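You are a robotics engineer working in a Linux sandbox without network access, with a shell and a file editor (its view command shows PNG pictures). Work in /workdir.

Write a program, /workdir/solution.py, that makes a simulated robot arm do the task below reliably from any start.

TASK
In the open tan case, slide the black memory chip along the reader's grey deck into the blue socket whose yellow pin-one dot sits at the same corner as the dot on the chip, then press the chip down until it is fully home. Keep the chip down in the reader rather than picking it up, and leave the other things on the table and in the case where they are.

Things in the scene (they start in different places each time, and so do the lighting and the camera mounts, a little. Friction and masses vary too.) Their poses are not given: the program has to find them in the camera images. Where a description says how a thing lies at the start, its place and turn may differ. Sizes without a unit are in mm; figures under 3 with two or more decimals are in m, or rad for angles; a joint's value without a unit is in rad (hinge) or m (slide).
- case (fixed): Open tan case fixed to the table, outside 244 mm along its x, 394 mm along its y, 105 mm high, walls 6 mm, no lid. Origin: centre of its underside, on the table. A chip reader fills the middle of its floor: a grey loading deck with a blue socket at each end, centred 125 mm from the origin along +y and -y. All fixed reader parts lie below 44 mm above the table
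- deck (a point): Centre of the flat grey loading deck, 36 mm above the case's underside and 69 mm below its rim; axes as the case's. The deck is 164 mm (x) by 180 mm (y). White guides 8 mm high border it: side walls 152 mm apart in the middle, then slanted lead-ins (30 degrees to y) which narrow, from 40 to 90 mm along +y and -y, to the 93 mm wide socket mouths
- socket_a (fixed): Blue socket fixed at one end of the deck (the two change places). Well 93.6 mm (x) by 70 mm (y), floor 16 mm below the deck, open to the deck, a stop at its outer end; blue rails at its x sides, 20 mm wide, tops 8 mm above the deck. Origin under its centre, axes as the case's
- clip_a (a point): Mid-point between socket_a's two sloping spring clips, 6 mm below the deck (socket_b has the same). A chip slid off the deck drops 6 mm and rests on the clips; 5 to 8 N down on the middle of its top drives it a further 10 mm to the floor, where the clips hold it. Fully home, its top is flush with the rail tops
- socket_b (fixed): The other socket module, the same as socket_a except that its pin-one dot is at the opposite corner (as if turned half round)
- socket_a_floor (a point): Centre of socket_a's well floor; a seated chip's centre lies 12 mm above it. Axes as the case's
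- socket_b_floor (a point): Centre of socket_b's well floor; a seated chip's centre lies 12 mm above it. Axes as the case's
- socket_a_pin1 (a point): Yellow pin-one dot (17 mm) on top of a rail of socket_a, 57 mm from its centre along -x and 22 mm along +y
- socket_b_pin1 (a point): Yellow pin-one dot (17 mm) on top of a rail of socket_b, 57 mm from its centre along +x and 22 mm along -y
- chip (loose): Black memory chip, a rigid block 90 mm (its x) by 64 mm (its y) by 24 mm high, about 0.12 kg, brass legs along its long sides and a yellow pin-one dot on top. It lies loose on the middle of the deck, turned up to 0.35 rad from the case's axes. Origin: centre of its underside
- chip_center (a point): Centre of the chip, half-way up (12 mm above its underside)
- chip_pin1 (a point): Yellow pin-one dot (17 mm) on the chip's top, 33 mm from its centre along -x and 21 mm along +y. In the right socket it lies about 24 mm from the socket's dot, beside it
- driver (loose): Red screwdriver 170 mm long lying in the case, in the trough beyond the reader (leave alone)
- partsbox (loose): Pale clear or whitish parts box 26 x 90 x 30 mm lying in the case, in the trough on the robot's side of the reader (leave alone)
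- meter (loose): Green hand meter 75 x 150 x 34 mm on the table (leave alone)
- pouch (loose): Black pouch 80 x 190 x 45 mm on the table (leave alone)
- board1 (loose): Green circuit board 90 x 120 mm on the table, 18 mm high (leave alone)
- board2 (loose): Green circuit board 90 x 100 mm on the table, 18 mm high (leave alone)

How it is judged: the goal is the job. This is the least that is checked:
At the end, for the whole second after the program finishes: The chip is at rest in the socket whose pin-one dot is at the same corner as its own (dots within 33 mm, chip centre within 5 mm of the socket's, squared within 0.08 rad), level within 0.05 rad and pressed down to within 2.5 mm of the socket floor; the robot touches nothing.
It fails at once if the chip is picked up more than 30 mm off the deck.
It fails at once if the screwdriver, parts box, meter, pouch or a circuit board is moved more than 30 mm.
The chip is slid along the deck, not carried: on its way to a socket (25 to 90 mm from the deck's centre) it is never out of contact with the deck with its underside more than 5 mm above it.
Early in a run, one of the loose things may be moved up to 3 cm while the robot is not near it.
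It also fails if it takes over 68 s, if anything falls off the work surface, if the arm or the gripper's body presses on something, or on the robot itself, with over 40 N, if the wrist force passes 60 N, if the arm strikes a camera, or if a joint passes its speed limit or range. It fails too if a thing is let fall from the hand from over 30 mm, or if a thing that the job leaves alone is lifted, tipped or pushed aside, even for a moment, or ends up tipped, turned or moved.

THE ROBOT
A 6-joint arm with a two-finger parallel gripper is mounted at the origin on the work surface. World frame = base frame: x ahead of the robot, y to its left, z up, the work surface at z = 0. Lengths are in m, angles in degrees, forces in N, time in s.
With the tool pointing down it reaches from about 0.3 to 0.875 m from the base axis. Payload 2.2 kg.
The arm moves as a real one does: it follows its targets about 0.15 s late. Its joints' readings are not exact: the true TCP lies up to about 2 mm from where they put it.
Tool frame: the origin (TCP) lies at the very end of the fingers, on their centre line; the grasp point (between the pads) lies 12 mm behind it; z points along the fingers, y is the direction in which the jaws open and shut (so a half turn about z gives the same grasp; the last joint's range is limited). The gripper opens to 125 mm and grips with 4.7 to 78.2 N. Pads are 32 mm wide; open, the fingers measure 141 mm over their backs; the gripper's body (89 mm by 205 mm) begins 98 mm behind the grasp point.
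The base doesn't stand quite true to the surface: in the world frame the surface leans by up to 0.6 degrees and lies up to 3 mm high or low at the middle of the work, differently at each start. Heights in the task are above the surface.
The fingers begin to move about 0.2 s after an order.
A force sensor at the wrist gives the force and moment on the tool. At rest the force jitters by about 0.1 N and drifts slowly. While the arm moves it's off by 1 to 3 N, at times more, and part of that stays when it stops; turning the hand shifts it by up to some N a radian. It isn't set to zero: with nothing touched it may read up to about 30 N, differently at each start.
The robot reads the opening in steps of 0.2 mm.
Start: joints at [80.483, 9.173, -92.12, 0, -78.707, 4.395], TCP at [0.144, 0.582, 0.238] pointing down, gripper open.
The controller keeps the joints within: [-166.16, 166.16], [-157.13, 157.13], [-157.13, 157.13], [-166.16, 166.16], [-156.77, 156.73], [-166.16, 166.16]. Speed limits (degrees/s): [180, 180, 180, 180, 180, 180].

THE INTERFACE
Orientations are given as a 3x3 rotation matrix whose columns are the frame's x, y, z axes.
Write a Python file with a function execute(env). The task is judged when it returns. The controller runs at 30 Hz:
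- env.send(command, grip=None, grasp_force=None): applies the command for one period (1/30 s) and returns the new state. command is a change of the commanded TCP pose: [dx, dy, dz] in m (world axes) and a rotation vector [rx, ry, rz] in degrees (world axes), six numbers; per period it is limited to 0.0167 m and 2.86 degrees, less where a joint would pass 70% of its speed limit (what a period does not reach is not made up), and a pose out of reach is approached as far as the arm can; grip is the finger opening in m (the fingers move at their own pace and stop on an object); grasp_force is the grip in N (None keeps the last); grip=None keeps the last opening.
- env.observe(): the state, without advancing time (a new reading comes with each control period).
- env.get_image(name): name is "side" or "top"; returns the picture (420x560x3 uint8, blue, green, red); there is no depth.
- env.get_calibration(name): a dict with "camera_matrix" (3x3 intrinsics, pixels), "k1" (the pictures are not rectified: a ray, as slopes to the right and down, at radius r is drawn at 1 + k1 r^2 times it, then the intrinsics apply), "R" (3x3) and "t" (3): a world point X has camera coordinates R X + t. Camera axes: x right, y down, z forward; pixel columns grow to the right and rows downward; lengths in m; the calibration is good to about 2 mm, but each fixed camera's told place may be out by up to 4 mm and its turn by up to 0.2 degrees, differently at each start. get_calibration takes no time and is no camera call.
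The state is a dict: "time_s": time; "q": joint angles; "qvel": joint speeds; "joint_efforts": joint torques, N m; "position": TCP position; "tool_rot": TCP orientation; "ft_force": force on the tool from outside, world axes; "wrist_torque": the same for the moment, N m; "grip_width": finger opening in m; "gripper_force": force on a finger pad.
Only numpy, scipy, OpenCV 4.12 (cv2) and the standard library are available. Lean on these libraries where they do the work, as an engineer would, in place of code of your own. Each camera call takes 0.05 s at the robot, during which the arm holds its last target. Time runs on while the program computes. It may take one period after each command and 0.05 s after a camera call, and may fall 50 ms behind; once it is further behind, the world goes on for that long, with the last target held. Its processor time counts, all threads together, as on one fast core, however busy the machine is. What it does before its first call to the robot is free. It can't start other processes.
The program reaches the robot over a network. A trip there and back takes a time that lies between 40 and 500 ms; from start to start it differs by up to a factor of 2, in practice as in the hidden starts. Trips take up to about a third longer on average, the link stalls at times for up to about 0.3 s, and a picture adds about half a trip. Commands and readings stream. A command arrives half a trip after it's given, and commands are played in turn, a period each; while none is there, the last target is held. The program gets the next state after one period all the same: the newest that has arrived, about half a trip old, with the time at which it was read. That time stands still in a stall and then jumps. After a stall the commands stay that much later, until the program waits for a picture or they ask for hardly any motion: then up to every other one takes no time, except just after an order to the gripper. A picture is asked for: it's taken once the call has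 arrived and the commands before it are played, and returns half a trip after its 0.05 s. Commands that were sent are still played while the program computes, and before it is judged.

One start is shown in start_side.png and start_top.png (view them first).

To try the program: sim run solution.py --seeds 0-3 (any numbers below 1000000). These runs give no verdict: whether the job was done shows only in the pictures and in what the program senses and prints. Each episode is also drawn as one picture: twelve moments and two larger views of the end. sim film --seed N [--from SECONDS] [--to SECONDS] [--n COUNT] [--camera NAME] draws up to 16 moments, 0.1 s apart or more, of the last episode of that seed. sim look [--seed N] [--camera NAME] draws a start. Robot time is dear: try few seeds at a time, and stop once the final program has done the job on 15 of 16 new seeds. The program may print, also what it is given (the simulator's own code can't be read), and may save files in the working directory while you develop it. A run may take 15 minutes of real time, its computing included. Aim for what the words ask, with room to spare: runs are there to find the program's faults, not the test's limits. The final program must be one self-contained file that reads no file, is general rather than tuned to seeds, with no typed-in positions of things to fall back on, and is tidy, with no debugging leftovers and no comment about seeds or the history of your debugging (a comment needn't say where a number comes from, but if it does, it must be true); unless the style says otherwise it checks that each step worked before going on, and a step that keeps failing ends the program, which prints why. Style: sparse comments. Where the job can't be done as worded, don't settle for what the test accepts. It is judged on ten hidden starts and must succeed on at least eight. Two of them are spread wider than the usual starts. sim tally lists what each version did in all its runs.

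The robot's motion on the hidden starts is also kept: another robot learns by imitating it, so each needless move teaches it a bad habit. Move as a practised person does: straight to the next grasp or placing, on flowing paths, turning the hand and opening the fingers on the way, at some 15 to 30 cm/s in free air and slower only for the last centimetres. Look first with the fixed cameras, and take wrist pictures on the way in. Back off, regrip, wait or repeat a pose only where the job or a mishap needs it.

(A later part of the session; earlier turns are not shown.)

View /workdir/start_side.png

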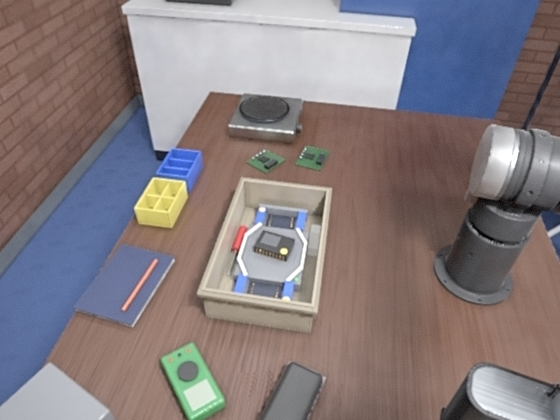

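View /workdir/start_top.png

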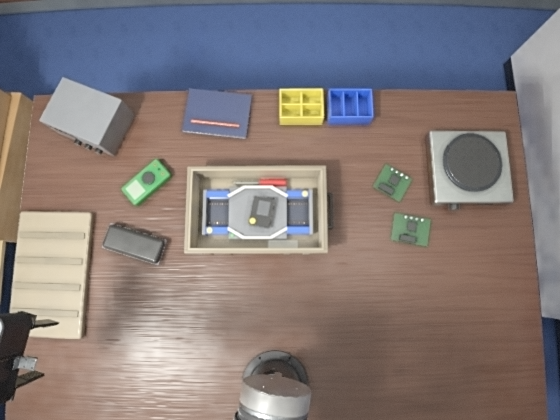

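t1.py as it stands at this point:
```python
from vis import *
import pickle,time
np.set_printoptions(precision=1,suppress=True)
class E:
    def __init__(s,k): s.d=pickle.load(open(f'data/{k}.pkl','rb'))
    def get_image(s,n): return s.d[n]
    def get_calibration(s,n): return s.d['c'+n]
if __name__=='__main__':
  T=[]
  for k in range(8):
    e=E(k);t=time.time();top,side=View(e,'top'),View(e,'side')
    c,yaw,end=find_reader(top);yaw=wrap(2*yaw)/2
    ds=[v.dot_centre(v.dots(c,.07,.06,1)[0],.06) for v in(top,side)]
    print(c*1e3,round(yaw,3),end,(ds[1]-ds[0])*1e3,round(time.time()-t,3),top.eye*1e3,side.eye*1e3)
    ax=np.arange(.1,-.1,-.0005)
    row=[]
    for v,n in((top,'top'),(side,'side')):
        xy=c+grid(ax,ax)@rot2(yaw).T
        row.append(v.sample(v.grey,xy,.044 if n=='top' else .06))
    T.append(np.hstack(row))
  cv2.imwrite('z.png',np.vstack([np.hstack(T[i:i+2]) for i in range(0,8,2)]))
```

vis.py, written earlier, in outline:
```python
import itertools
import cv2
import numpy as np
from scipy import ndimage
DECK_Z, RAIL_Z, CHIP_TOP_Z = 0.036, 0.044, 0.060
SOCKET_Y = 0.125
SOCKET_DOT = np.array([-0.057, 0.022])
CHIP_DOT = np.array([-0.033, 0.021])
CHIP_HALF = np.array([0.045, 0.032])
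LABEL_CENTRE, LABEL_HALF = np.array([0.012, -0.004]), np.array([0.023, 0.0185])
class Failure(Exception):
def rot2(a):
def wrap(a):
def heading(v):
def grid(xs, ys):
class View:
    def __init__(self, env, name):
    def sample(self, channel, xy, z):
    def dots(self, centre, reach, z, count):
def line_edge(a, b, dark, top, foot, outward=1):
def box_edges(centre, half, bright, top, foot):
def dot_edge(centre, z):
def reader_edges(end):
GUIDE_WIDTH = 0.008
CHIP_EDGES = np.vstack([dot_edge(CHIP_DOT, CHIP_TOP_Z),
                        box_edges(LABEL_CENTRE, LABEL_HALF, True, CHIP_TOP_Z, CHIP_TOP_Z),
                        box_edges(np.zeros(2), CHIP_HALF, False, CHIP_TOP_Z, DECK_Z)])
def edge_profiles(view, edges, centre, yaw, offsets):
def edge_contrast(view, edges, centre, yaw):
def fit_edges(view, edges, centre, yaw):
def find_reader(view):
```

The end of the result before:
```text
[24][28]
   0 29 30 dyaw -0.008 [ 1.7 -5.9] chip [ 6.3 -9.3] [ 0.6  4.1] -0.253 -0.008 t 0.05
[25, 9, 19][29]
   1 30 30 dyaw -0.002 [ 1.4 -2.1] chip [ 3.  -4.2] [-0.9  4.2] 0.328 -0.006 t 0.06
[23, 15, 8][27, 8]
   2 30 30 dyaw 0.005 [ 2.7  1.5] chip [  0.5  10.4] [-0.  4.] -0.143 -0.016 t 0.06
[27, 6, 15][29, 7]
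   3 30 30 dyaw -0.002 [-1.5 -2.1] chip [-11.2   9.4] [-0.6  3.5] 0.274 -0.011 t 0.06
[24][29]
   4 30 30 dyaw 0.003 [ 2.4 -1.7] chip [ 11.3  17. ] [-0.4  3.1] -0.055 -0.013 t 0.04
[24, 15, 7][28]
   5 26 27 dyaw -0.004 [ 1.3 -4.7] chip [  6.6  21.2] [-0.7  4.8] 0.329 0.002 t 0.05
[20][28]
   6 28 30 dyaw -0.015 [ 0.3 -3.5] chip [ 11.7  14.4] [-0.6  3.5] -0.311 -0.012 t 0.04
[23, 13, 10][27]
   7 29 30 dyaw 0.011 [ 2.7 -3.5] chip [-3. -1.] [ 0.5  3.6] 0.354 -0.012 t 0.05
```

```bash
cd /workdir; cat > t4.py <<'E'
from t1 import *
np.set_printoptions(precision=1,suppress=True,sign=' ',linewidth=200)
off=np.linspace(-.006,.006,25);mid=(off[1:]+off[:-1])/2
acc={0:[],1:[]};im=[0,0]
for k in range(8):
    e=E(k);top,side=View(e,'top'),View(e,'side')
    s,c,yaw,end=find_reader(top);yaw=wrap(2*yaw)/2
    ed=reader_edges(end)
    cd,yd=fit_edges(top,ed[:32],c,yaw)
    a=find_chip(top,c);b=find_chip(side,c)
    print(rot2(-yaw)@(cd-c)*1e3,round(yd-yaw,4))
    for i,(v,cc) in enumerate(((top,cd),(side,cd+b[1]-a[1]))):
        f=np.maximum(-np.diff(edge_profiles(v,ed[32:],cc,yd,off)),0)**2
        acc[i].append(np.median((f@mid/(f.sum(1)+1e-6)).reshape(-1,12),1)*1e3)
        im[i]+=v.sample(v.grey,cc+grid(np.arange(.1,-.1,-.0004),np.arange(.18,-.18,-.0004))@rot2(yd).T,.044)/8
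for i in(0,1):print(np.mean(acc[i],0),np.std(acc[i],0))
cv2.imwrite('z.png',np.vstack(im).astype('u1'))
E
python3 t4.py
```

View /workdir/z.png

```text
[24][28][-0.3 -0. ] 0.0006
[25, 9, 19][29][-0.3 -0.3] 0.007
[23, 15, 8][27, 8][ 0.   0.1] 0.0053
[27, 6, 15][29, 7][ 0.2 -0.6] 0.0049
[24][29][-0.4 -0.2] 0.0013
[24, 15, 7][28][ 0.7 -0.2] 0.0011
[20][28][ 0.2  0.2] 0.0001
[23, 13, 10][27][-0.1 -0.8] 0.0118
[ 0.5  0.3  0.  -0.9 -0.2  0.7  0.2  0.5  0.3 -1.1  0.3  0.7] [ 0.5  0.4  0.8  0.2  0.9  0.5  0.6  0.5  0.7  0.8  0.6  0.6]
[-2.6  1.2 -0.7 -1.   1.8 -0.8 -2.1  1.5  0.2 -1.3  1.  -2.8] [ 0.7  0.4  1.   0.4  0.6  0.9  1.   0.6  0.6  1.   0.6  0.7]
```

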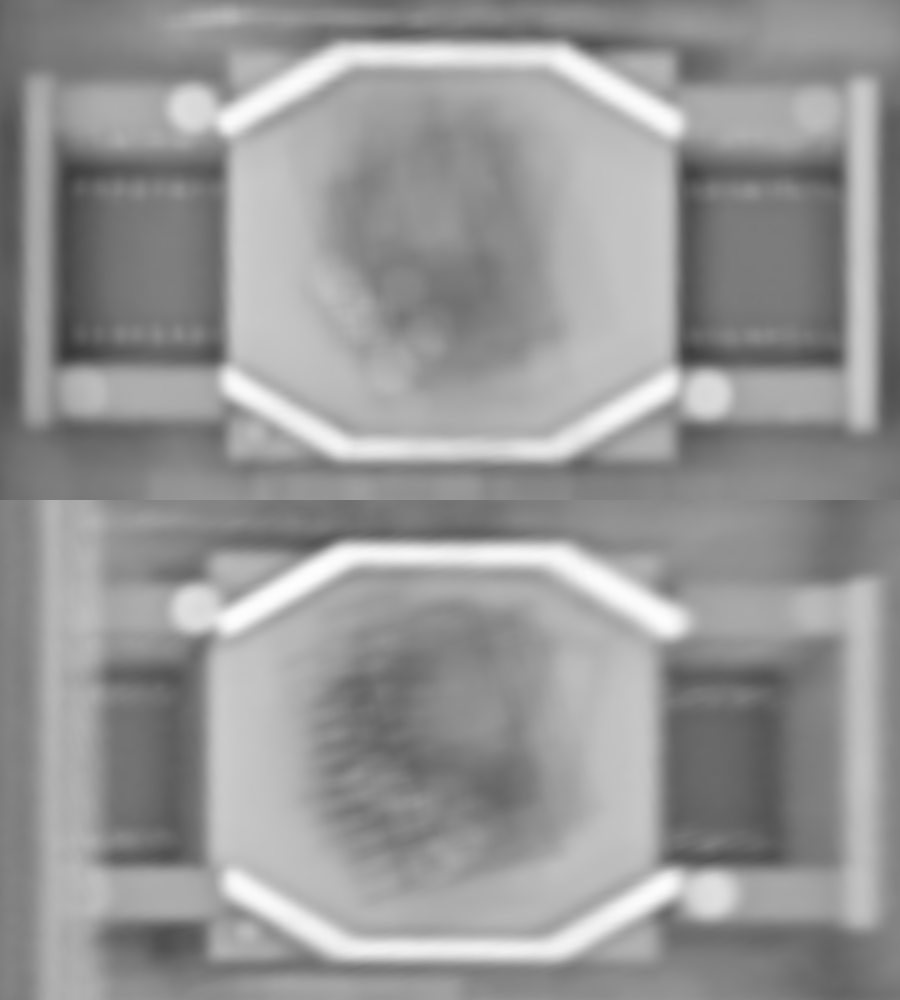

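```bash
cd /workdir; cat > exp1.py <<'E'
import sys;sys.path.insert(0,'/workdir')
E
cat vis.py >> exp1.py; cat >> exp1.py <<'E'
from scipy.spatial.transform import Rotation as Rot
import pickle
def execute(env):
    L=[];pics=[]
    s=env.observe();cmd=s['position'].copy();st={'s':s,'cmd':cmd,'yaw':0.}
    top,side=View(env,'top'),View(env,'side')
    _,c,yaw,end=find_reader(top);yaw=wrap(2*yaw)/2
    _,cc,cy=find_chip(top,c)
    y0=heading(s['tool_rot'][:2,0]);st['yaw']=y0
    def go(p,y,T,tag,grip=None,gf=None,lin=False,stop=None):
        p0,y0=st['cmd'].copy(),st['yaw'];n=int(T*30)
        for i in range(1,n+1):
            u=i/n;u=u if lin else u*u*(3-2*u)
            q=p0+u*(np.array(p)-p0);yy=y0+u*(y-y0)
            st['s']=env.send([*(q-st['cmd']),0,0,np.degrees(yy-st['yaw'])],grip,gf);st['cmd']=q;st['yaw']=yy
            L.append((tag,q,yy,st['s']))
            if stop and stop(st['s']):return
    hold=lambda T,tag,**k:go(st['cmd'],st['yaw'],T,tag,**k)
    hold(.7,'start')
    go([*cc,.15],cy,3,'fly',.09,5)
    hold(.7,'hover')
    pics+=[env.get_image('side'),env.get_image('top')]
    err=np.zeros(3);err=st['s']['position']-st['cmd']
    go(np.array([*cc,.051])-err,cy,1.2,'down');hold(.6,'low')
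    pics+=[env.get_image('side')]
    hold(1.2,'close',grip=.05)
    err=st['s']['position']-st['cmd']
    W=lambda y,z:np.array([*(c+rot2(yaw)@[0,end*y]),z])-err
    go(W(.04,.050),yaw,1,'sq');go(W(.115,.050),yaw,1,'slide');hold(.4,'w')
    f0=st['s']['ft_force'].copy()
    go(W(.14,.050),yaw,3,'seek',lin=True,stop=lambda s:np.linalg.norm(s['ft_force']-f0)>7);hold(.5,'w2')
    p=st['s']['position']-err-[*(rot2(yaw)@[0,end*.002]),0]
    go(p,yaw,.3,'back');hold(.7,'open',grip=.074)
    pics+=[env.get_image('side')]
    go(p+[0,0,.014],yaw,.5,'up');hold(1,'shut',grip=.036)
    f0=st['s']['ft_force'].copy()
    go(p+[0,0,-.02],yaw,4,'press',lin=True,stop=lambda s:s['ft_force'][2]-f0[2]>16);hold(.6,'w3')
    go(p+[0,0,.1],yaw,1,'out');hold(.3,'end')
    pics+=[env.get_image('side')]
    pickle.dump((L,pics,c,yaw,end,cc,cy),open('/workdir/exp1_%d.pkl'%(c[0]*1e3),'wb'))
E
sim run exp1.py --seeds 2-2; ls; python3 -c "import matplotlib"
```

```text
seed 2: ran (21.57 s)
  peaks (forces smoothed over 0.04 s; joint_speed as a share of its limit): {'wrist_N': 33.0, 'joint_speed': 0.23}
  printed:
    [25, 9, 19]
seed 2 drawn, picture: /workdir/pics/film_9_2.png
1 run
data
exp1.py
exp1_575.pkl
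grab.py
mont.py
pics
start_side.png
start_top.png
t1.py
t2.py
t3.py
t4.py
vis.py
z.png
Traceback (most recent call last):
  File "<string>", line 1, in <module>
    import matplotlib
ModuleNotFoundError: No module named 'matplotlib'
```

```bash
cd /workdir; cat > an1.py <<'E'
from vis import *
import pickle
np.set_printoptions(precision=1,suppress=True,sign=' ',linewidth=200,floatmode='fixed')
L,pics,c,yaw,end,cc,cy=pickle.load(open('exp1_575.pkl','rb'))
R=np.eye(3);R[:2,:2]=rot2(-yaw);C=np.r_[c,0]
for i,(t,q,y,s) in enumerate(L):
    if i%(9 if t in('fly',) else 3)==0: print(t.ljust(5),'%.2f'%s['time_s'],R@(q-C)*1e3,R@(s['position']-q)*1e3,np.degrees([heading(s['tool_rot'][:2,0])-y,*s['tool_rot'][:2,2]]),R@(s['ft_force']-L[15][3]['ft_force']),'%.1f %.1f'%(s['grip_width']*1e3,s['gripper_force']))
cv2.imwrite('z.png',np.vstack([np.hstack([cv2.resize(p[60:340,130:400],None,fx=2.2,fy=2.2,interpolation=cv2.INTER_CUBIC) for p in r]) for r in (pics[:3],pics[2:])]))
E
python3 an1.py
```

View /workdir/z.png

View /workdir/pics/film_9_2.png

```text
start 0.42 [-513.8  451.5  229.4] [ 0.1 -0.2 -0.3] [-0.0 -0.3 -0.9] [-0.0 -0.3 -0.6] 125.1 0.0
start 0.52 [-513.8  451.5  229.4] [ 0.0 -0.1 -0.2] [-0.0 -0.3 -0.9] [ 0.1 -0.3 -0.3] 125.1 0.0
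start 0.61 [-513.8  451.5  229.4] [ 0.1 -0.2 -0.3] [-0.0 -0.3 -0.9] [ 0.0 -0.2 -0.4] 125.1 0.0
start 0.72 [-513.8  451.5  229.4] [ 0.0 -0.1 -0.2] [-0.0 -0.3 -0.9] [ 0.1 -0.1 -0.1] 125.1 0.0
start 0.82 [-513.8  451.5  229.4] [ 0.0 -0.2 -0.3] [-0.0 -0.3 -0.9] [ 0.4  0.1 -0.2] 125.1 0.0
start 0.93 [-513.8  451.5  229.4] [ 0.1 -0.1 -0.2] [-0.0 -0.3 -0.9] [ 0.0  0.0  0.0] 125.1 0.0
start 1.02 [-513.8  451.5  229.4] [ 0.0 -0.2 -0.3] [-0.0 -0.3 -0.9] [ 0.4 -0.1 -0.1] 125.1 0.0
fly   1.30 [-504.9  443.6  228.0] [-8.8  7.7  1.2] [ 1.1 -0.3 -0.9] [ 0.1 -0.1 -0.3] 125.1 0.0
fly   1.62 [-470.6  413.4  222.7] [-26.3  28.2  11.8] [ 3.5 -0.1 -0.2] [ 0.1  0.1 -1.0] 90.8 0.0
fly   1.93 [-416.3  365.5  214.4] [-39.6  41.5  15.6] [ 5.3 -0.0  0.0] [-2.1 -0.7  0.4] 90.0 0.0
fly   2.22 [-348.2  305.5  204.0] [-52.9  53.5  18.1] [ 7.0  0.0  0.1] [-0.5  0.8 -1.4] 90.0 0.0
fly   2.52 [-272.6  238.8  192.3] [-56.6  57.0  19.1] [ 7.5  0.0  0.1] [-0.6 -1.5  0.7] 90.0 0.0
fly   2.83 [-195.5  170.9  180.5] [-57.4  57.8  19.3] [ 7.5  0.1  0.1] [-2.8 -1.5 -2.2] 90.0 0.0
fly   3.10 [-123.3  107.3  169.4] [-60.9  58.4  18.8] [ 7.8  0.0 -0.0] [-0.6 -0.5 -1.5] 90.0 0.0
fly   3.42 [-62.2  53.3 160.0] [-46.2  45.1  16.4] [ 5.8 -0.0 -0.0] [-1.6 -1.4  0.2] 90.0 0.0
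fly   3.73 [-18.2  14.6 153.3] [-33.0  32.8  13.9] [ 4.1 -0.1 -0.0] [-1.5 -2.6  0.5] 90.0 0.0
fly   4.02 [  2.3  -3.5 150.1] [-15.0  17.7  11.1] [ 1.9 -0.1 -0.0] [-0.5 -1.0 -1.1] 90.0 0.0
hover 4.12 [  3.0  -4.2 150.0] [-7.4 11.8 10.0] [ 1.0 -0.0 -0.0] [-1.2 -2.3  0.2] 90.0 0.0
hover 4.22 [  3.0  -4.2 150.0] [-2.0  7.6  9.2] [ 0.4 -0.0 -0.0] [-0.9 -1.4 -0.3] 90.0 0.0
hover 4.33 [  3.0  -4.2 150.0] [-0.1  6.3  9.0] [ 0.1 -0.0 -0.0] [-0.9 -1.4 -0.4] 90.0 0.0
hover 4.42 [  3.0  -4.2 150.0] [ 0.4  6.2  9.2] [ 0.1 -0.0 -0.0] [-1.4 -1.3  0.0] 90.0 0.0
hover 4.50 [  3.0  -4.2 150.0] [ 0.6  6.2  9.3] [ 0.1  0.0 -0.0] [-1.3 -0.8  0.0] 90.0 0.0
hover 4.62 [  3.0  -4.2 150.0] [ 0.7  6.1  9.3] [ 0.1 -0.0 -0.0] [-1.2 -1.1 -0.0] 90.0 0.0
hover 4.72 [  3.0  -4.2 150.0] [ 0.8  5.9  9.2] [ 0.1 -0.0 -0.0] [-1.1 -1.2  0.0] 90.0 0.0
down  5.27 [  3.0  -4.2 149.8] [ 1.0  5.7  9.4] [ 0.0  0.0 -0.0] [-1.1 -1.2 -0.2] 90.0 0.0
down  5.37 [  3.0  -4.4 146.3] [  1.1   5.8  12.8] [ 0.0  0.0 -0.0] [-1.3 -1.1 -0.2] 90.0 0.0
down  5.46 [  3.0  -4.8 139.3] [  1.5   6.3  19.6] [ 0.0  0.1 -0.0] [-1.5 -1.3 -0.1] 90.0 0.0
down  5.56 [  2.9  -5.3 129.6] [  3.3   7.2  27.7] [ 0.0  0.3  0.0] [-1.8 -0.7  1.1] 90.0 0.0
down  5.66 [  2.8  -5.9 117.9] [  2.9   7.4  32.8] [-0.0  0.2  0.0] [-1.6 -1.3 -0.3] 90.0 0.0
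down  5.77 [  2.7  -6.6 104.9] [  1.6   7.2  34.8] [ 0.0  0.0 -0.0] [-1.2 -2.0  0.7] 90.0 0.0
down  5.86 [ 2.6 -7.4 91.4] [  1.6   7.3  38.4] [ 0.0  0.0 -0.0] [-1.6 -2.7  0.3] 90.0 0.0
down  5.96 [ 2.5 -8.1 78.2] [  1.3   7.4  39.2] [ 0.0 -0.0 -0.0] [-2.4 -0.9 -0.8] 90.0 0.0
down  6.05 [ 2.5 -8.8 66.0] [  1.2   7.4  39.9] [ 0.0 -0.0 -0.0] [-2.6 -1.1  1.1] 90.0 0.0
down  6.16 [ 2.4 -9.3 55.5] [  1.2   7.2  36.4] [ 0.0 -0.0 -0.0] [-1.2 -0.8 -0.2] 90.0 0.0
down  6.25 [ 2.3 -9.8 47.5] [  1.0   7.0  32.8] [ 0.0 -0.0 -0.0] [-1.5 -2.3 -0.1] 90.0 0.0
down  6.36 [  2.3 -10.0  42.8] [  0.9   6.5  25.6] [ 0.0 -0.1 -0.0] [-2.2 -0.4 -0.6] 90.0 0.0
low   6.47 [  2.3 -10.1  41.8] [  0.8   6.1  17.3] [ 0.0 -0.1 -0.0] [-1.1 -0.5 -0.3] 90.0 0.0
low   6.57 [  2.3 -10.1  41.8] [  0.7   5.7  11.8] [ 0.0 -0.1 -0.0] [-0.9 -1.1 -1.0] 90.0 0.0
low   6.67 [  2.3 -10.1  41.8] [ 0.9  5.7  9.9] [ 0.0 -0.0 -0.0] [-1.7 -1.6 -0.8] 90.0 0.0
low   6.77 [  2.3 -10.1  41.8] [ 1.5  5.9  9.9] [ 0.0  0.1  0.0] [-0.9 -1.0 -0.2] 90.0 0.0
low   6.86 [  2.3 -10.1  41.8] [ 1.5  5.9  9.8] [ 0.0  0.1  0.0] [-1.3 -1.2 -0.1] 90.0 0.0
low   6.96 [  2.3 -10.1  41.8] [ 1.4  5.9  9.7] [ 0.0  0.1  0.0] [-1.1 -1.0 -0.1] 90.0 0.0
close 7.23 [  2.3 -10.1  41.8] [ 1.0  5.7  9.2] [ 0.0  0.0 -0.0] [-1.4 -1.4 -0.0] 90.0 0.0
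close 7.33 [  2.3 -10.1  41.8] [ 1.0  5.7  9.1] [ 0.0  0.0 -0.0] [-1.4 -1.2 -0.2] 90.0 0.0
close 7.44 [  2.3 -10.1  41.8] [ 1.0  5.8  9.1] [ 0.0  0.0 -0.0] [-1.4 -1.3 -0.0] 90.0 0.0
close 7.53 [  2.3 -10.1  41.8] [ 0.9  5.7  9.1] [ 0.0 -0.0 -0.0] [-1.3 -1.3  0.0] 83.9 0.0
close 7.63 [  2.3 -10.1  41.8] [ 1.0  5.7  9.1] [ 0.0  0.0 -0.0] [-1.4 -1.2 -0.2] 64.0 5.0
close 7.73 [  2.3 -10.1  41.8] [ 1.0  5.7  9.1] [ 0.0  0.0 -0.0] [-1.4 -1.3 -0.1] 64.0 5.0
close 7.84 [  2.3 -10.1  41.8] [ 0.9  5.7  9.1] [ 0.0 -0.0 -0.0] [-1.7 -1.4 -0.3] 64.0 5.0
close 7.94 [  2.3 -10.1  41.8] [ 1.0  5.7  9.1] [ 0.0  0.0 -0.0] [-1.3 -1.3 -0.2] 64.0 5.0
close 8.04 [  2.3 -10.1  41.8] [ 1.0  5.7  9.1] [ 0.0 -0.0 -0.0] [-1.4 -1.2 -0.1] 64.0 5.0
close 8.14 [  2.3 -10.1  41.8] [ 1.0  5.7  9.1] [ 0.0  0.0 -0.0] [-1.5 -1.2 -0.1] 64.0 5.0
close 8.22 [  2.3 -10.1  41.8] [ 1.0  5.7  9.1] [ 0.0  0.0 -0.0] [-1.4 -1.3 -0.1] 64.0 5.0
close 8.33 [  2.3 -10.1  41.8] [ 1.0  5.7  9.1] [ 0.0 -0.0 -0.0] [-1.5 -1.4 -0.3] 64.0 5.0
sq    8.43 [  2.3 -10.2  41.8] [ 1.0  5.8  9.1] [ 0.1  0.0  0.0] [-1.5 -1.1  0.1] 64.0 5.0
sq    8.53 [  2.1 -11.8  41.8] [ 1.1  7.4  9.2] [ 0.9  0.0  0.0] [-1.6 -0.9  0.1] 64.0 5.0
sq    8.64 [  1.8 -15.0  41.7] [  1.5  10.5   9.3] [ 2.5  0.0  0.0] [-1.0 -0.9  0.4] 64.0 5.0
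sq    8.74 [  1.5 -19.3  41.6] [  2.1  13.9   9.3] [ 4.1  0.0  0.0] [-0.8  0.5  2.9] 64.0 5.0
sq    8.83 [  1.0 -24.4  41.5] [  2.6  16.6   9.4] [ 5.4  0.1  0.0] [-1.4 -0.3  4.0] 64.0 5.0
sq    8.93 [  0.5 -29.7  41.3] [  2.6  17.9   9.5] [ 6.2  0.0  0.0] [-1.6  0.6  3.9] 64.0 5.0
sq    9.03 [  0.0 -34.9  41.2] [  2.6  18.3   9.7] [ 6.5  0.0  0.0] [-1.8  0.2  4.1] 64.0 5.0
sq    9.14 [ -0.4 -39.5  41.1] [  2.5  17.3   9.7] [ 6.0  0.0  0.0] [-0.7 -0.5  4.5] 64.0 5.0
sq    9.24 [ -0.7 -43.1  41.0] [  2.4  15.7   9.8] [ 5.2  0.0  0.0] [-1.4  0.8  4.7] 64.0 5.0
sq    9.34 [ -0.9 -45.3  40.9] [  2.2  13.2   9.8] [ 3.9  0.1  0.0] [-1.5  0.7  6.1] 64.0 5.0
slide 9.43 [ -1.0 -46.0  40.9] [  2.0  10.3   9.8] [ 2.3  0.1  0.0] [-1.0  1.1  6.4] 64.0 5.0
slide 9.54 [ -1.0 -49.4  40.9] [  1.8  10.9   9.8] [ 0.8  0.1  0.0] [-1.6 -0.1  4.6] 64.0 5.0
slide 9.62 [ -1.0 -56.1  40.9] [  1.7  16.6   9.7] [ 0.3  0.1  0.0] [-2.1  0.5  5.3] 64.0 5.0
slide 9.74 [ -1.0 -65.2  40.9] [  1.7  22.6   9.7] [ 0.1  0.1  0.0] [-1.3  1.0  5.0] 64.0 5.0
slide 9.83 [ -1.0 -75.8  40.9] [  1.6  29.6   9.7] [-0.1  0.1  0.0] [-1.7  0.2  5.4] 64.0 5.0
slide 9.93 [ -1.0 -87.0  40.9] [  1.6  36.9   9.7] [ 0.0  0.1  0.1] [-1.9  0.6  5.0] 64.0 5.0
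slide 10.03 [ -1.0 -97.9  40.9] [  1.5  39.7   9.6] [-0.0  0.1  0.1] [-2.4  1.8  5.9] 64.0 5.0
slide 10.13 [  -1.0 -107.6   40.9] [  1.5  39.1   9.5] [-0.0  0.1  0.0] [-1.7 -0.0  5.1] 64.0 5.0
slide 10.24 [  -1.0 -115.2   40.9] [  1.4  34.7   9.4] [-0.0  0.0  0.0] [-2.3 -0.5  5.8] 64.0 5.0
slide 10.33 [  -1.0 -119.8   40.9] [  1.3  29.3   9.4] [-0.1  0.0  0.0] [-1.4  0.1  4.8] 64.0 5.0
w     10.43 [  -1.0 -120.7   40.9] [  1.1  21.2   9.3] [-0.1  0.0  0.0] [-2.3 -0.0  5.1] 64.0 5.0
w     10.53 [  -1.0 -120.7   40.9] [  1.0  12.8   9.2] [-0.1  0.0  0.0] [-2.0  0.7  4.7] 64.0 5.0
w     10.63 [  -1.0 -120.7   40.9] [ 1.0  7.9  9.2] [-0.1  0.0  0.0] [-1.9  0.0  4.4] 64.0 5.0
w     10.72 [  -1.0 -120.7   40.9] [ 1.0  6.2  9.2] [-0.1  0.0  0.0] [-1.7  0.9  5.1] 64.0 5.0
seek  10.84 [  -1.0 -121.0   40.9] [ 1.0  6.2  9.2] [-0.1  0.0  0.1] [-1.8  0.5  5.2] 64.0 5.0
seek  10.94 [  -1.0 -121.8   40.9] [ 1.0  7.1  9.2] [-0.1  0.0  0.1] [-1.8  0.5  5.2] 64.0 5.0
seek  11.03 [  -1.0 -122.7   40.9] [ 1.0  7.9  9.2] [-0.0  0.0  0.1] [-1.7  0.6  5.1] 64.0 5.0
seek  11.13 [  -1.0 -123.5   40.9] [ 1.0  8.1  9.2] [-0.0  0.0  0.1] [-1.9  0.7  5.3] 64.0 5.0
seek  11.23 [  -1.0 -124.3   40.9] [ 1.0  8.2  9.2] [-0.0  0.0  0.1] [-2.1  0.8  5.2] 64.0 5.0
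seek  11.33 [  -1.0 -125.2   40.9] [ 1.0  8.2  9.2] [-0.0  0.0  0.1] [-2.1  0.6  5.0] 64.0 5.0
seek  11.43 [  -1.0 -126.0   40.9] [ 1.0  8.2  9.2] [-0.0  0.0  0.1] [-1.8  1.1  5.5] 64.0 5.0
seek  11.54 [  -1.0 -126.8   40.9] [ 0.9  8.1  9.2] [-0.0  0.0  0.1] [-1.7  0.5  5.4] 64.0 5.0
seek  11.63 [  -1.0 -127.7   40.9] [ 0.9  8.2  9.1] [-0.0  0.0  0.1] [-2.0  0.8  5.0] 64.0 5.0
seek  11.74 [  -1.0 -128.5   40.9] [ 0.9  8.1  9.1] [-0.0  0.0  0.1] [-1.9  0.8  5.4] 64.0 5.0
seek  11.84 [  -1.0 -129.3   40.9] [ 0.8  8.1  9.1] [-0.0 -0.0  0.1] [-1.7  0.5  5.2] 64.0 5.0
seek  11.93 [  -1.0 -130.2   40.9] [ 0.8  8.2  9.1] [-0.0 -0.0  0.1] [-1.6  0.7  5.5] 64.0 5.0
seek  12.03 [  -1.0 -131.0   40.9] [ 0.8  8.0  9.1] [ 0.0 -0.0  0.0] [-1.7  0.5  5.0] 64.0 5.0
seek  12.14 [  -1.0 -131.8   40.9] [-0.3  7.0  7.9] [ 0.0 -0.1 -0.0] [-2.0 -1.1 -2.4] 64.0 5.0
w2    12.24 [  -1.0 -131.8   40.9] [-0.6  6.2  7.8] [ 0.0 -0.1 -0.0] [-1.2 -1.1 -1.8] 64.0 5.0
w2    12.33 [  -1.0 -131.8   40.9] [-0.6  5.5  7.8] [ 0.0 -0.2 -0.0] [-1.6 -1.3 -1.4] 64.0 5.0
w2    12.44 [  -1.0 -131.8   40.9] [-0.5  5.2  7.8] [ 0.0 -0.1 -0.0] [-1.5 -1.3 -1.4] 64.0 5.0
w2    12.54 [  -1.0 -131.8   40.9] [-0.5  5.2  8.0] [ 0.0 -0.1 -0.0] [-2.2 -1.2 -1.6] 64.0 5.0
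w2    12.64 [  -1.0 -131.8   40.9] [ 0.0  5.2  8.4] [ 0.0 -0.1 -0.0] [-2.1 -1.5 -1.1] 64.0 5.0
back  12.74 [  -1.2 -131.4   40.7] [ 0.8  4.9  9.0] [ 0.0 -0.0 -0.0] [-1.8 -1.2 -1.3] 64.0 5.0
back  12.84 [  -1.6 -130.7   40.4] [ 1.5  4.4  9.5] [ 0.0 -0.0 -0.0] [-1.7 -0.9 -1.4] 64.0 5.0
back  12.94 [  -1.9 -130.3   40.2] [ 1.7  4.0  9.7] [ 0.0 -0.0 -0.0] [-2.1 -1.4 -1.3] 64.0 5.0
open  13.04 [  -1.9 -130.3   40.2] [ 1.9  4.1  9.9] [-0.0  0.0 -0.0] [-2.1 -1.4 -1.3] 64.0 5.0
open  13.13 [  -1.9 -130.3   40.2] [  2.3   4.6  10.1] [-0.0  0.1 -0.0] [-2.0 -1.1 -1.4] 64.0 5.0
open  13.24 [  -1.9 -130.3   40.2] [  2.3   5.1  10.0] [-0.0  0.1 -0.0] [-1.9 -1.2 -1.5] 64.0 5.0
open  13.34 [  -1.9 -130.3   40.2] [ 1.9  5.3  9.9] [ 0.0  0.1 -0.0] [-1.8 -1.3 -0.1] 72.3 0.0
open  13.44 [  -1.9 -130.3   40.2] [ 1.5  5.6  9.6] [ 0.0  0.0 -0.0] [-2.0 -1.2 -0.4] 73.9 0.0
open  13.53 [  -1.9 -130.3   40.2] [ 1.2  5.7  9.4] [ 0.0  0.0  0.0] [-2.1 -1.1 -0.3] 73.9 0.0
open  13.64 [  -1.9 -130.3   40.2] [ 1.1  5.7  9.4] [ 0.0  0.0  0.0] [-1.9 -1.3 -0.2] 74.1 0.0
up    13.92 [  -1.9 -130.3   41.6] [ 1.1  5.7  7.8] [ 0.0  0.0 -0.0] [-1.8 -1.1 -0.2] 74.1 0.0
up    14.03 [  -1.9 -130.3   45.1] [ 1.1  5.7  4.3] [ 0.0  0.0 -0.0] [-1.8 -1.4 -0.5] 74.1 0.0
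up    14.14 [  -1.9 -130.3   49.2] [ 1.1  5.7  0.7] [ 0.0  0.1  0.0] [-1.3 -1.0 -0.4] 74.1 0.0
up    14.24 [  -1.9 -130.3   52.7] [-0.0  5.6 -0.4] [ 0.0 -0.1  0.0] [-2.2 -1.2 -0.5] 74.1 0.0
up    14.34 [  -1.9 -130.3   54.2] [-0.3  5.6  1.9] [ 0.0 -0.1  0.0] [-1.8 -0.8 -1.3] 74.1 0.0
shut  14.44 [  -1.9 -130.3   54.2] [ 0.9  5.7  6.3] [ 0.0  0.0 -0.0] [-1.6 -1.5  0.6] 74.1 0.0
shut  14.53 [  -1.9 -130.3   54.2] [ 1.3  5.8  8.5] [ 0.0  0.1 -0.0] [-2.1 -1.3 -0.4] 74.1 0.0
shut  14.64 [  -1.9 -130.3   54.2] [ 0.9  5.7  8.8] [ 0.0  0.0  0.0] [-2.1 -0.8 -0.1] 73.7 0.0
shut  14.74 [  -1.9 -130.3   54.2] [ 0.6  5.7  8.8] [ 0.0 -0.0  0.0] [-1.9 -1.1 -0.1] 55.0 0.0
shut  14.83 [  -1.9 -130.3   54.2] [ 0.8  5.7  8.9] [ 0.0 -0.0  0.0] [-1.9 -1.2 -0.3] 39.0 0.0
shut  14.92 [  -1.9 -130.3   54.2] [ 0.8  5.7  9.0] [ 0.0 -0.0  0.0] [-2.0 -1.2 -0.3] 36.4 0.0
shut  15.04 [  -1.9 -130.3   54.2] [ 0.9  5.7  9.0] [ 0.0 -0.0  0.0] [-1.9 -1.2 -0.2] 36.1 0.0
shut  15.14 [  -1.9 -130.3   54.2] [ 0.9  5.7  9.0] [ 0.0 -0.0  0.0] [-1.8 -1.1 -0.3] 36.1 0.0
shut  15.23 [  -1.9 -130.3   54.2] [ 0.9  5.7  9.0] [ 0.0 -0.0  0.0] [-1.9 -1.2 -0.3] 36.1 0.0
shut  15.33 [  -1.9 -130.3   54.2] [ 0.9  5.7  9.0] [ 0.0 -0.0  0.0] [-2.1 -1.1 -0.2] 36.1 0.0
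press 15.43 [  -1.9 -130.3   53.3] [ 1.0  5.7  9.9] [ 0.0 -0.0  0.0] [-2.0 -1.2 -0.2] 36.1 0.0
press 15.53 [  -1.9 -130.3   52.5] [  0.9   5.7  10.7] [ 0.0 -0.0  0.0] [-2.1 -1.2 -0.2] 36.1 0.0
press 15.62 [  -1.9 -130.3   51.6] [  0.9   5.7  11.6] [ 0.0 -0.0  0.0] [-2.0 -1.1 -0.2] 36.1 0.0
press 15.73 [  -1.9 -130.3   50.8] [  1.1   5.7  12.3] [ 0.0  0.0  0.0] [-1.9 -1.0  0.4] 36.1 0.0
press 15.84 [  -1.9 -130.3   49.9] [  1.6   5.8  12.2] [ 0.0  0.1 -0.0] [-2.1 -1.1 -0.0] 36.1 0.0
press 15.93 [  -1.9 -130.3   49.1] [  2.0   5.9  12.3] [ 0.0  0.1 -0.0] [-1.8 -0.8  0.1] 36.1 0.0
press 16.04 [  -1.9 -130.3   48.2] [  1.9   5.8  12.0] [ 0.0  0.1 -0.0] [-1.9 -1.4  0.1] 36.1 0.0
press 16.12 [  -1.9 -130.3   47.4] [  1.4   5.8  11.7] [ 0.0  0.0  0.0] [-2.1 -1.2 -0.3] 36.1 0.0
press 16.24 [  -1.9 -130.3   46.5] [  1.2   5.8  11.2] [ 0.0  0.0  0.0] [-1.6 -1.3 -0.1] 36.1 0.0
press 16.34 [  -1.9 -130.3   45.7] [  1.1   5.7  11.2] [ 0.0  0.0 -0.0] [-1.7 -1.4  0.2] 36.1 0.0
press 16.43 [  -1.9 -130.3   44.8] [  1.1   5.7  11.2] [ 0.0  0.0  0.0] [-1.8 -1.3 -0.2] 36.1 0.0
press 16.54 [  -1.9 -130.3   44.0] [  1.0   5.7  11.1] [ 0.0  0.0  0.0] [-2.0 -1.6  0.2] 36.1 0.2
press 16.64 [  -1.9 -130.3   43.1] [  1.1   5.8  11.5] [ 0.0  0.0 -0.0] [-2.5 -1.1  2.2] 36.1 1.1
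press 16.73 [  -1.9 -130.3   42.3] [  1.4   5.8  11.6] [ 0.0  0.1 -0.0] [-2.2 -1.3  2.5] 36.1 1.3
press 16.79 [  -1.9 -130.3   41.4] [  1.5   5.8  12.0] [ 0.0  0.1 -0.0] [-2.2 -1.3  2.6] 36.1 1.4
press 16.79 [  -1.9 -130.3   40.6] [  1.5   5.8  12.8] [ 0.0  0.1 -0.0] [-2.2 -1.3  2.6] 36.1 1.4
press 17.03 [  -1.9 -130.3   39.7] [  1.1   5.8  11.7] [ 0.0  0.0  0.0] [-1.8 -1.0  2.4] 36.1 1.5
press 17.14 [  -1.9 -130.3   38.9] [  1.3   5.8  12.1] [ 0.0  0.0  0.0] [-2.1 -0.7  3.0] 36.1 1.6
press 17.19 [  -1.9 -130.3   38.0] [  1.2   5.8  12.7] [ 0.0  0.0 -0.0] [-2.4 -1.0  3.8] 36.1 1.9
press 17.34 [  -1.9 -130.3   37.2] [  1.2   5.7  12.3] [ 0.0  0.0 -0.0] [-2.3 -0.7  4.6] 36.1 2.3
press 17.43 [  -1.9 -130.3   36.3] [  1.2   5.7  12.4] [ 0.0  0.0 -0.0] [-2.2 -1.2  4.5] 36.1 2.3
press 17.53 [  -1.9 -130.3   35.5] [  1.2   5.7  12.4] [ 0.0  0.0 -0.0] [-1.9 -1.1  4.9] 36.1 2.6
press 17.64 [  -1.9 -130.3   34.6] [  1.2   5.7  12.3] [ 0.0  0.0 -0.0] [-2.3 -1.4  5.3] 36.1 2.6
press 17.73 [  -1.9 -130.3   33.8] [  1.1   5.6  11.9] [ 0.0  0.0 -0.0] [-1.7 -1.6  3.4] 36.1 2.3
press 17.84 [  -1.9 -130.3   32.9] [  0.5   5.6  11.6] [ 0.0 -0.1  0.0] [-2.5 -0.8  3.4] 36.1 1.5
press 17.93 [  -1.9 -130.3   32.1] [  0.8   5.6  12.4] [ 0.0 -0.0 -0.0] [-3.2 -1.2  8.3] 36.1 4.4
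press 18.04 [  -1.9 -130.3   31.2] [  0.8   5.7  13.2] [ 0.1 -0.1 -0.0] [-4.9 -1.4 12.2] 36.1 6.2
press 18.14 [  -1.9 -130.3   30.4] [  0.8   5.6  14.0] [ 0.1 -0.1 -0.0] [-6.2 -1.0 17.0] 36.1 8.6
w3    18.23 [  -1.9 -130.3   30.4] [  0.8   5.6  14.0] [ 0.1 -0.1 -0.0] [-7.2 -1.1 21.0] 36.1 10.5
w3    18.33 [  -1.9 -130.3   30.4] [  0.8   5.6  13.9] [ 0.1 -0.1 -0.0] [-8.9 -0.8 26.0] 36.1 13.1
w3    18.43 [  -1.9 -130.3   30.4] [  0.8   5.6  13.9] [ 0.1 -0.1 -0.0] [-10.1  -0.7  30.5] 36.1 15.2
w3    18.54 [  -1.9 -130.3   30.4] [  0.8   5.6  13.9] [ 0.1 -0.2 -0.0] [-10.7  -0.7  32.0] 36.1 16.0
w3    18.62 [  -1.9 -130.3   30.4] [  0.8   5.6  13.9] [ 0.1 -0.2 -0.0] [-10.5  -0.7  32.1] 36.1 16.1
w3    18.73 [  -1.9 -130.3   30.4] [  0.8   5.6  13.9] [ 0.1 -0.2 -0.0] [-10.7  -0.5  32.2] 36.1 16.1
out   18.84 [  -1.9 -130.3   33.5] [  0.8   5.6  10.8] [ 0.1 -0.2 -0.0] [-10.6  -0.6  32.1] 36.1 16.1
out   18.93 [  -1.9 -130.3   41.8] [ 0.8  5.6  2.5] [ 0.1 -0.2 -0.0] [-10.7  -0.7  32.3] 36.1 16.1
out   18.97 [  -1.9 -130.3   54.1] [ 0.8  5.6 -9.8] [ 0.1 -0.2 -0.0] [-10.6  -0.4  31.4] 36.1 15.8
out   19.13 [  -1.9 -130.3   69.0] [ -0.5   5.6 -23.8] [ 0.0 -0.1  0.0] [-2.5 -1.5 -0.8] 36.1 0.0
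out   19.24 [  -1.9 -130.3   85.3] [ -0.6   5.5 -37.4] [ 0.0 -0.1  0.0] [-1.5 -1.7  0.2] 36.1 0.0
out   19.33 [  -1.9 -130.3  101.5] [ -2.7   5.3 -49.9] [ 0.0 -0.4  0.0] [-2.9 -1.5 -2.1] 36.1 0.0
out   19.43 [  -1.9 -130.3  116.5] [ -0.9   5.5 -52.2] [ 0.0 -0.2  0.0] [-2.5 -0.7 -2.3] 36.1 0.0
out   19.54 [  -1.9 -130.3  128.8] [  1.1   5.8 -46.6] [ 0.0  0.0  0.0] [-1.4 -0.7 -0.5] 36.1 0.0
out   19.63 [  -1.9 -130.3  137.1] [  1.4   5.8 -39.9] [ 0.0  0.1  0.0] [-1.1 -2.3 -0.6] 36.1 0.0
out   19.74 [  -1.9 -130.3  140.2] [  1.5   5.8 -25.8] [ 0.0  0.1  0.0] [-2.7 -0.9 -0.0] 36.1 0.0
end   19.83 [  -1.9 -130.3  140.2] [  1.6   5.8 -12.8] [ 0.0  0.1  0.0] [-1.8 -2.0  0.1] 36.1 0.0
end   19.93 [  -1.9 -130.3  140.2] [ 1.6  5.8 -1.5] [ 0.0  0.1 -0.0] [-2.1 -1.2 -0.2] 36.1 0.0
end   20.03 [  -1.9 -130.3  140.2] [ 1.6  5.9  5.7] [ 0.0  0.1  0.0] [-2.2 -1.3  1.3] 36.1 0.0
```

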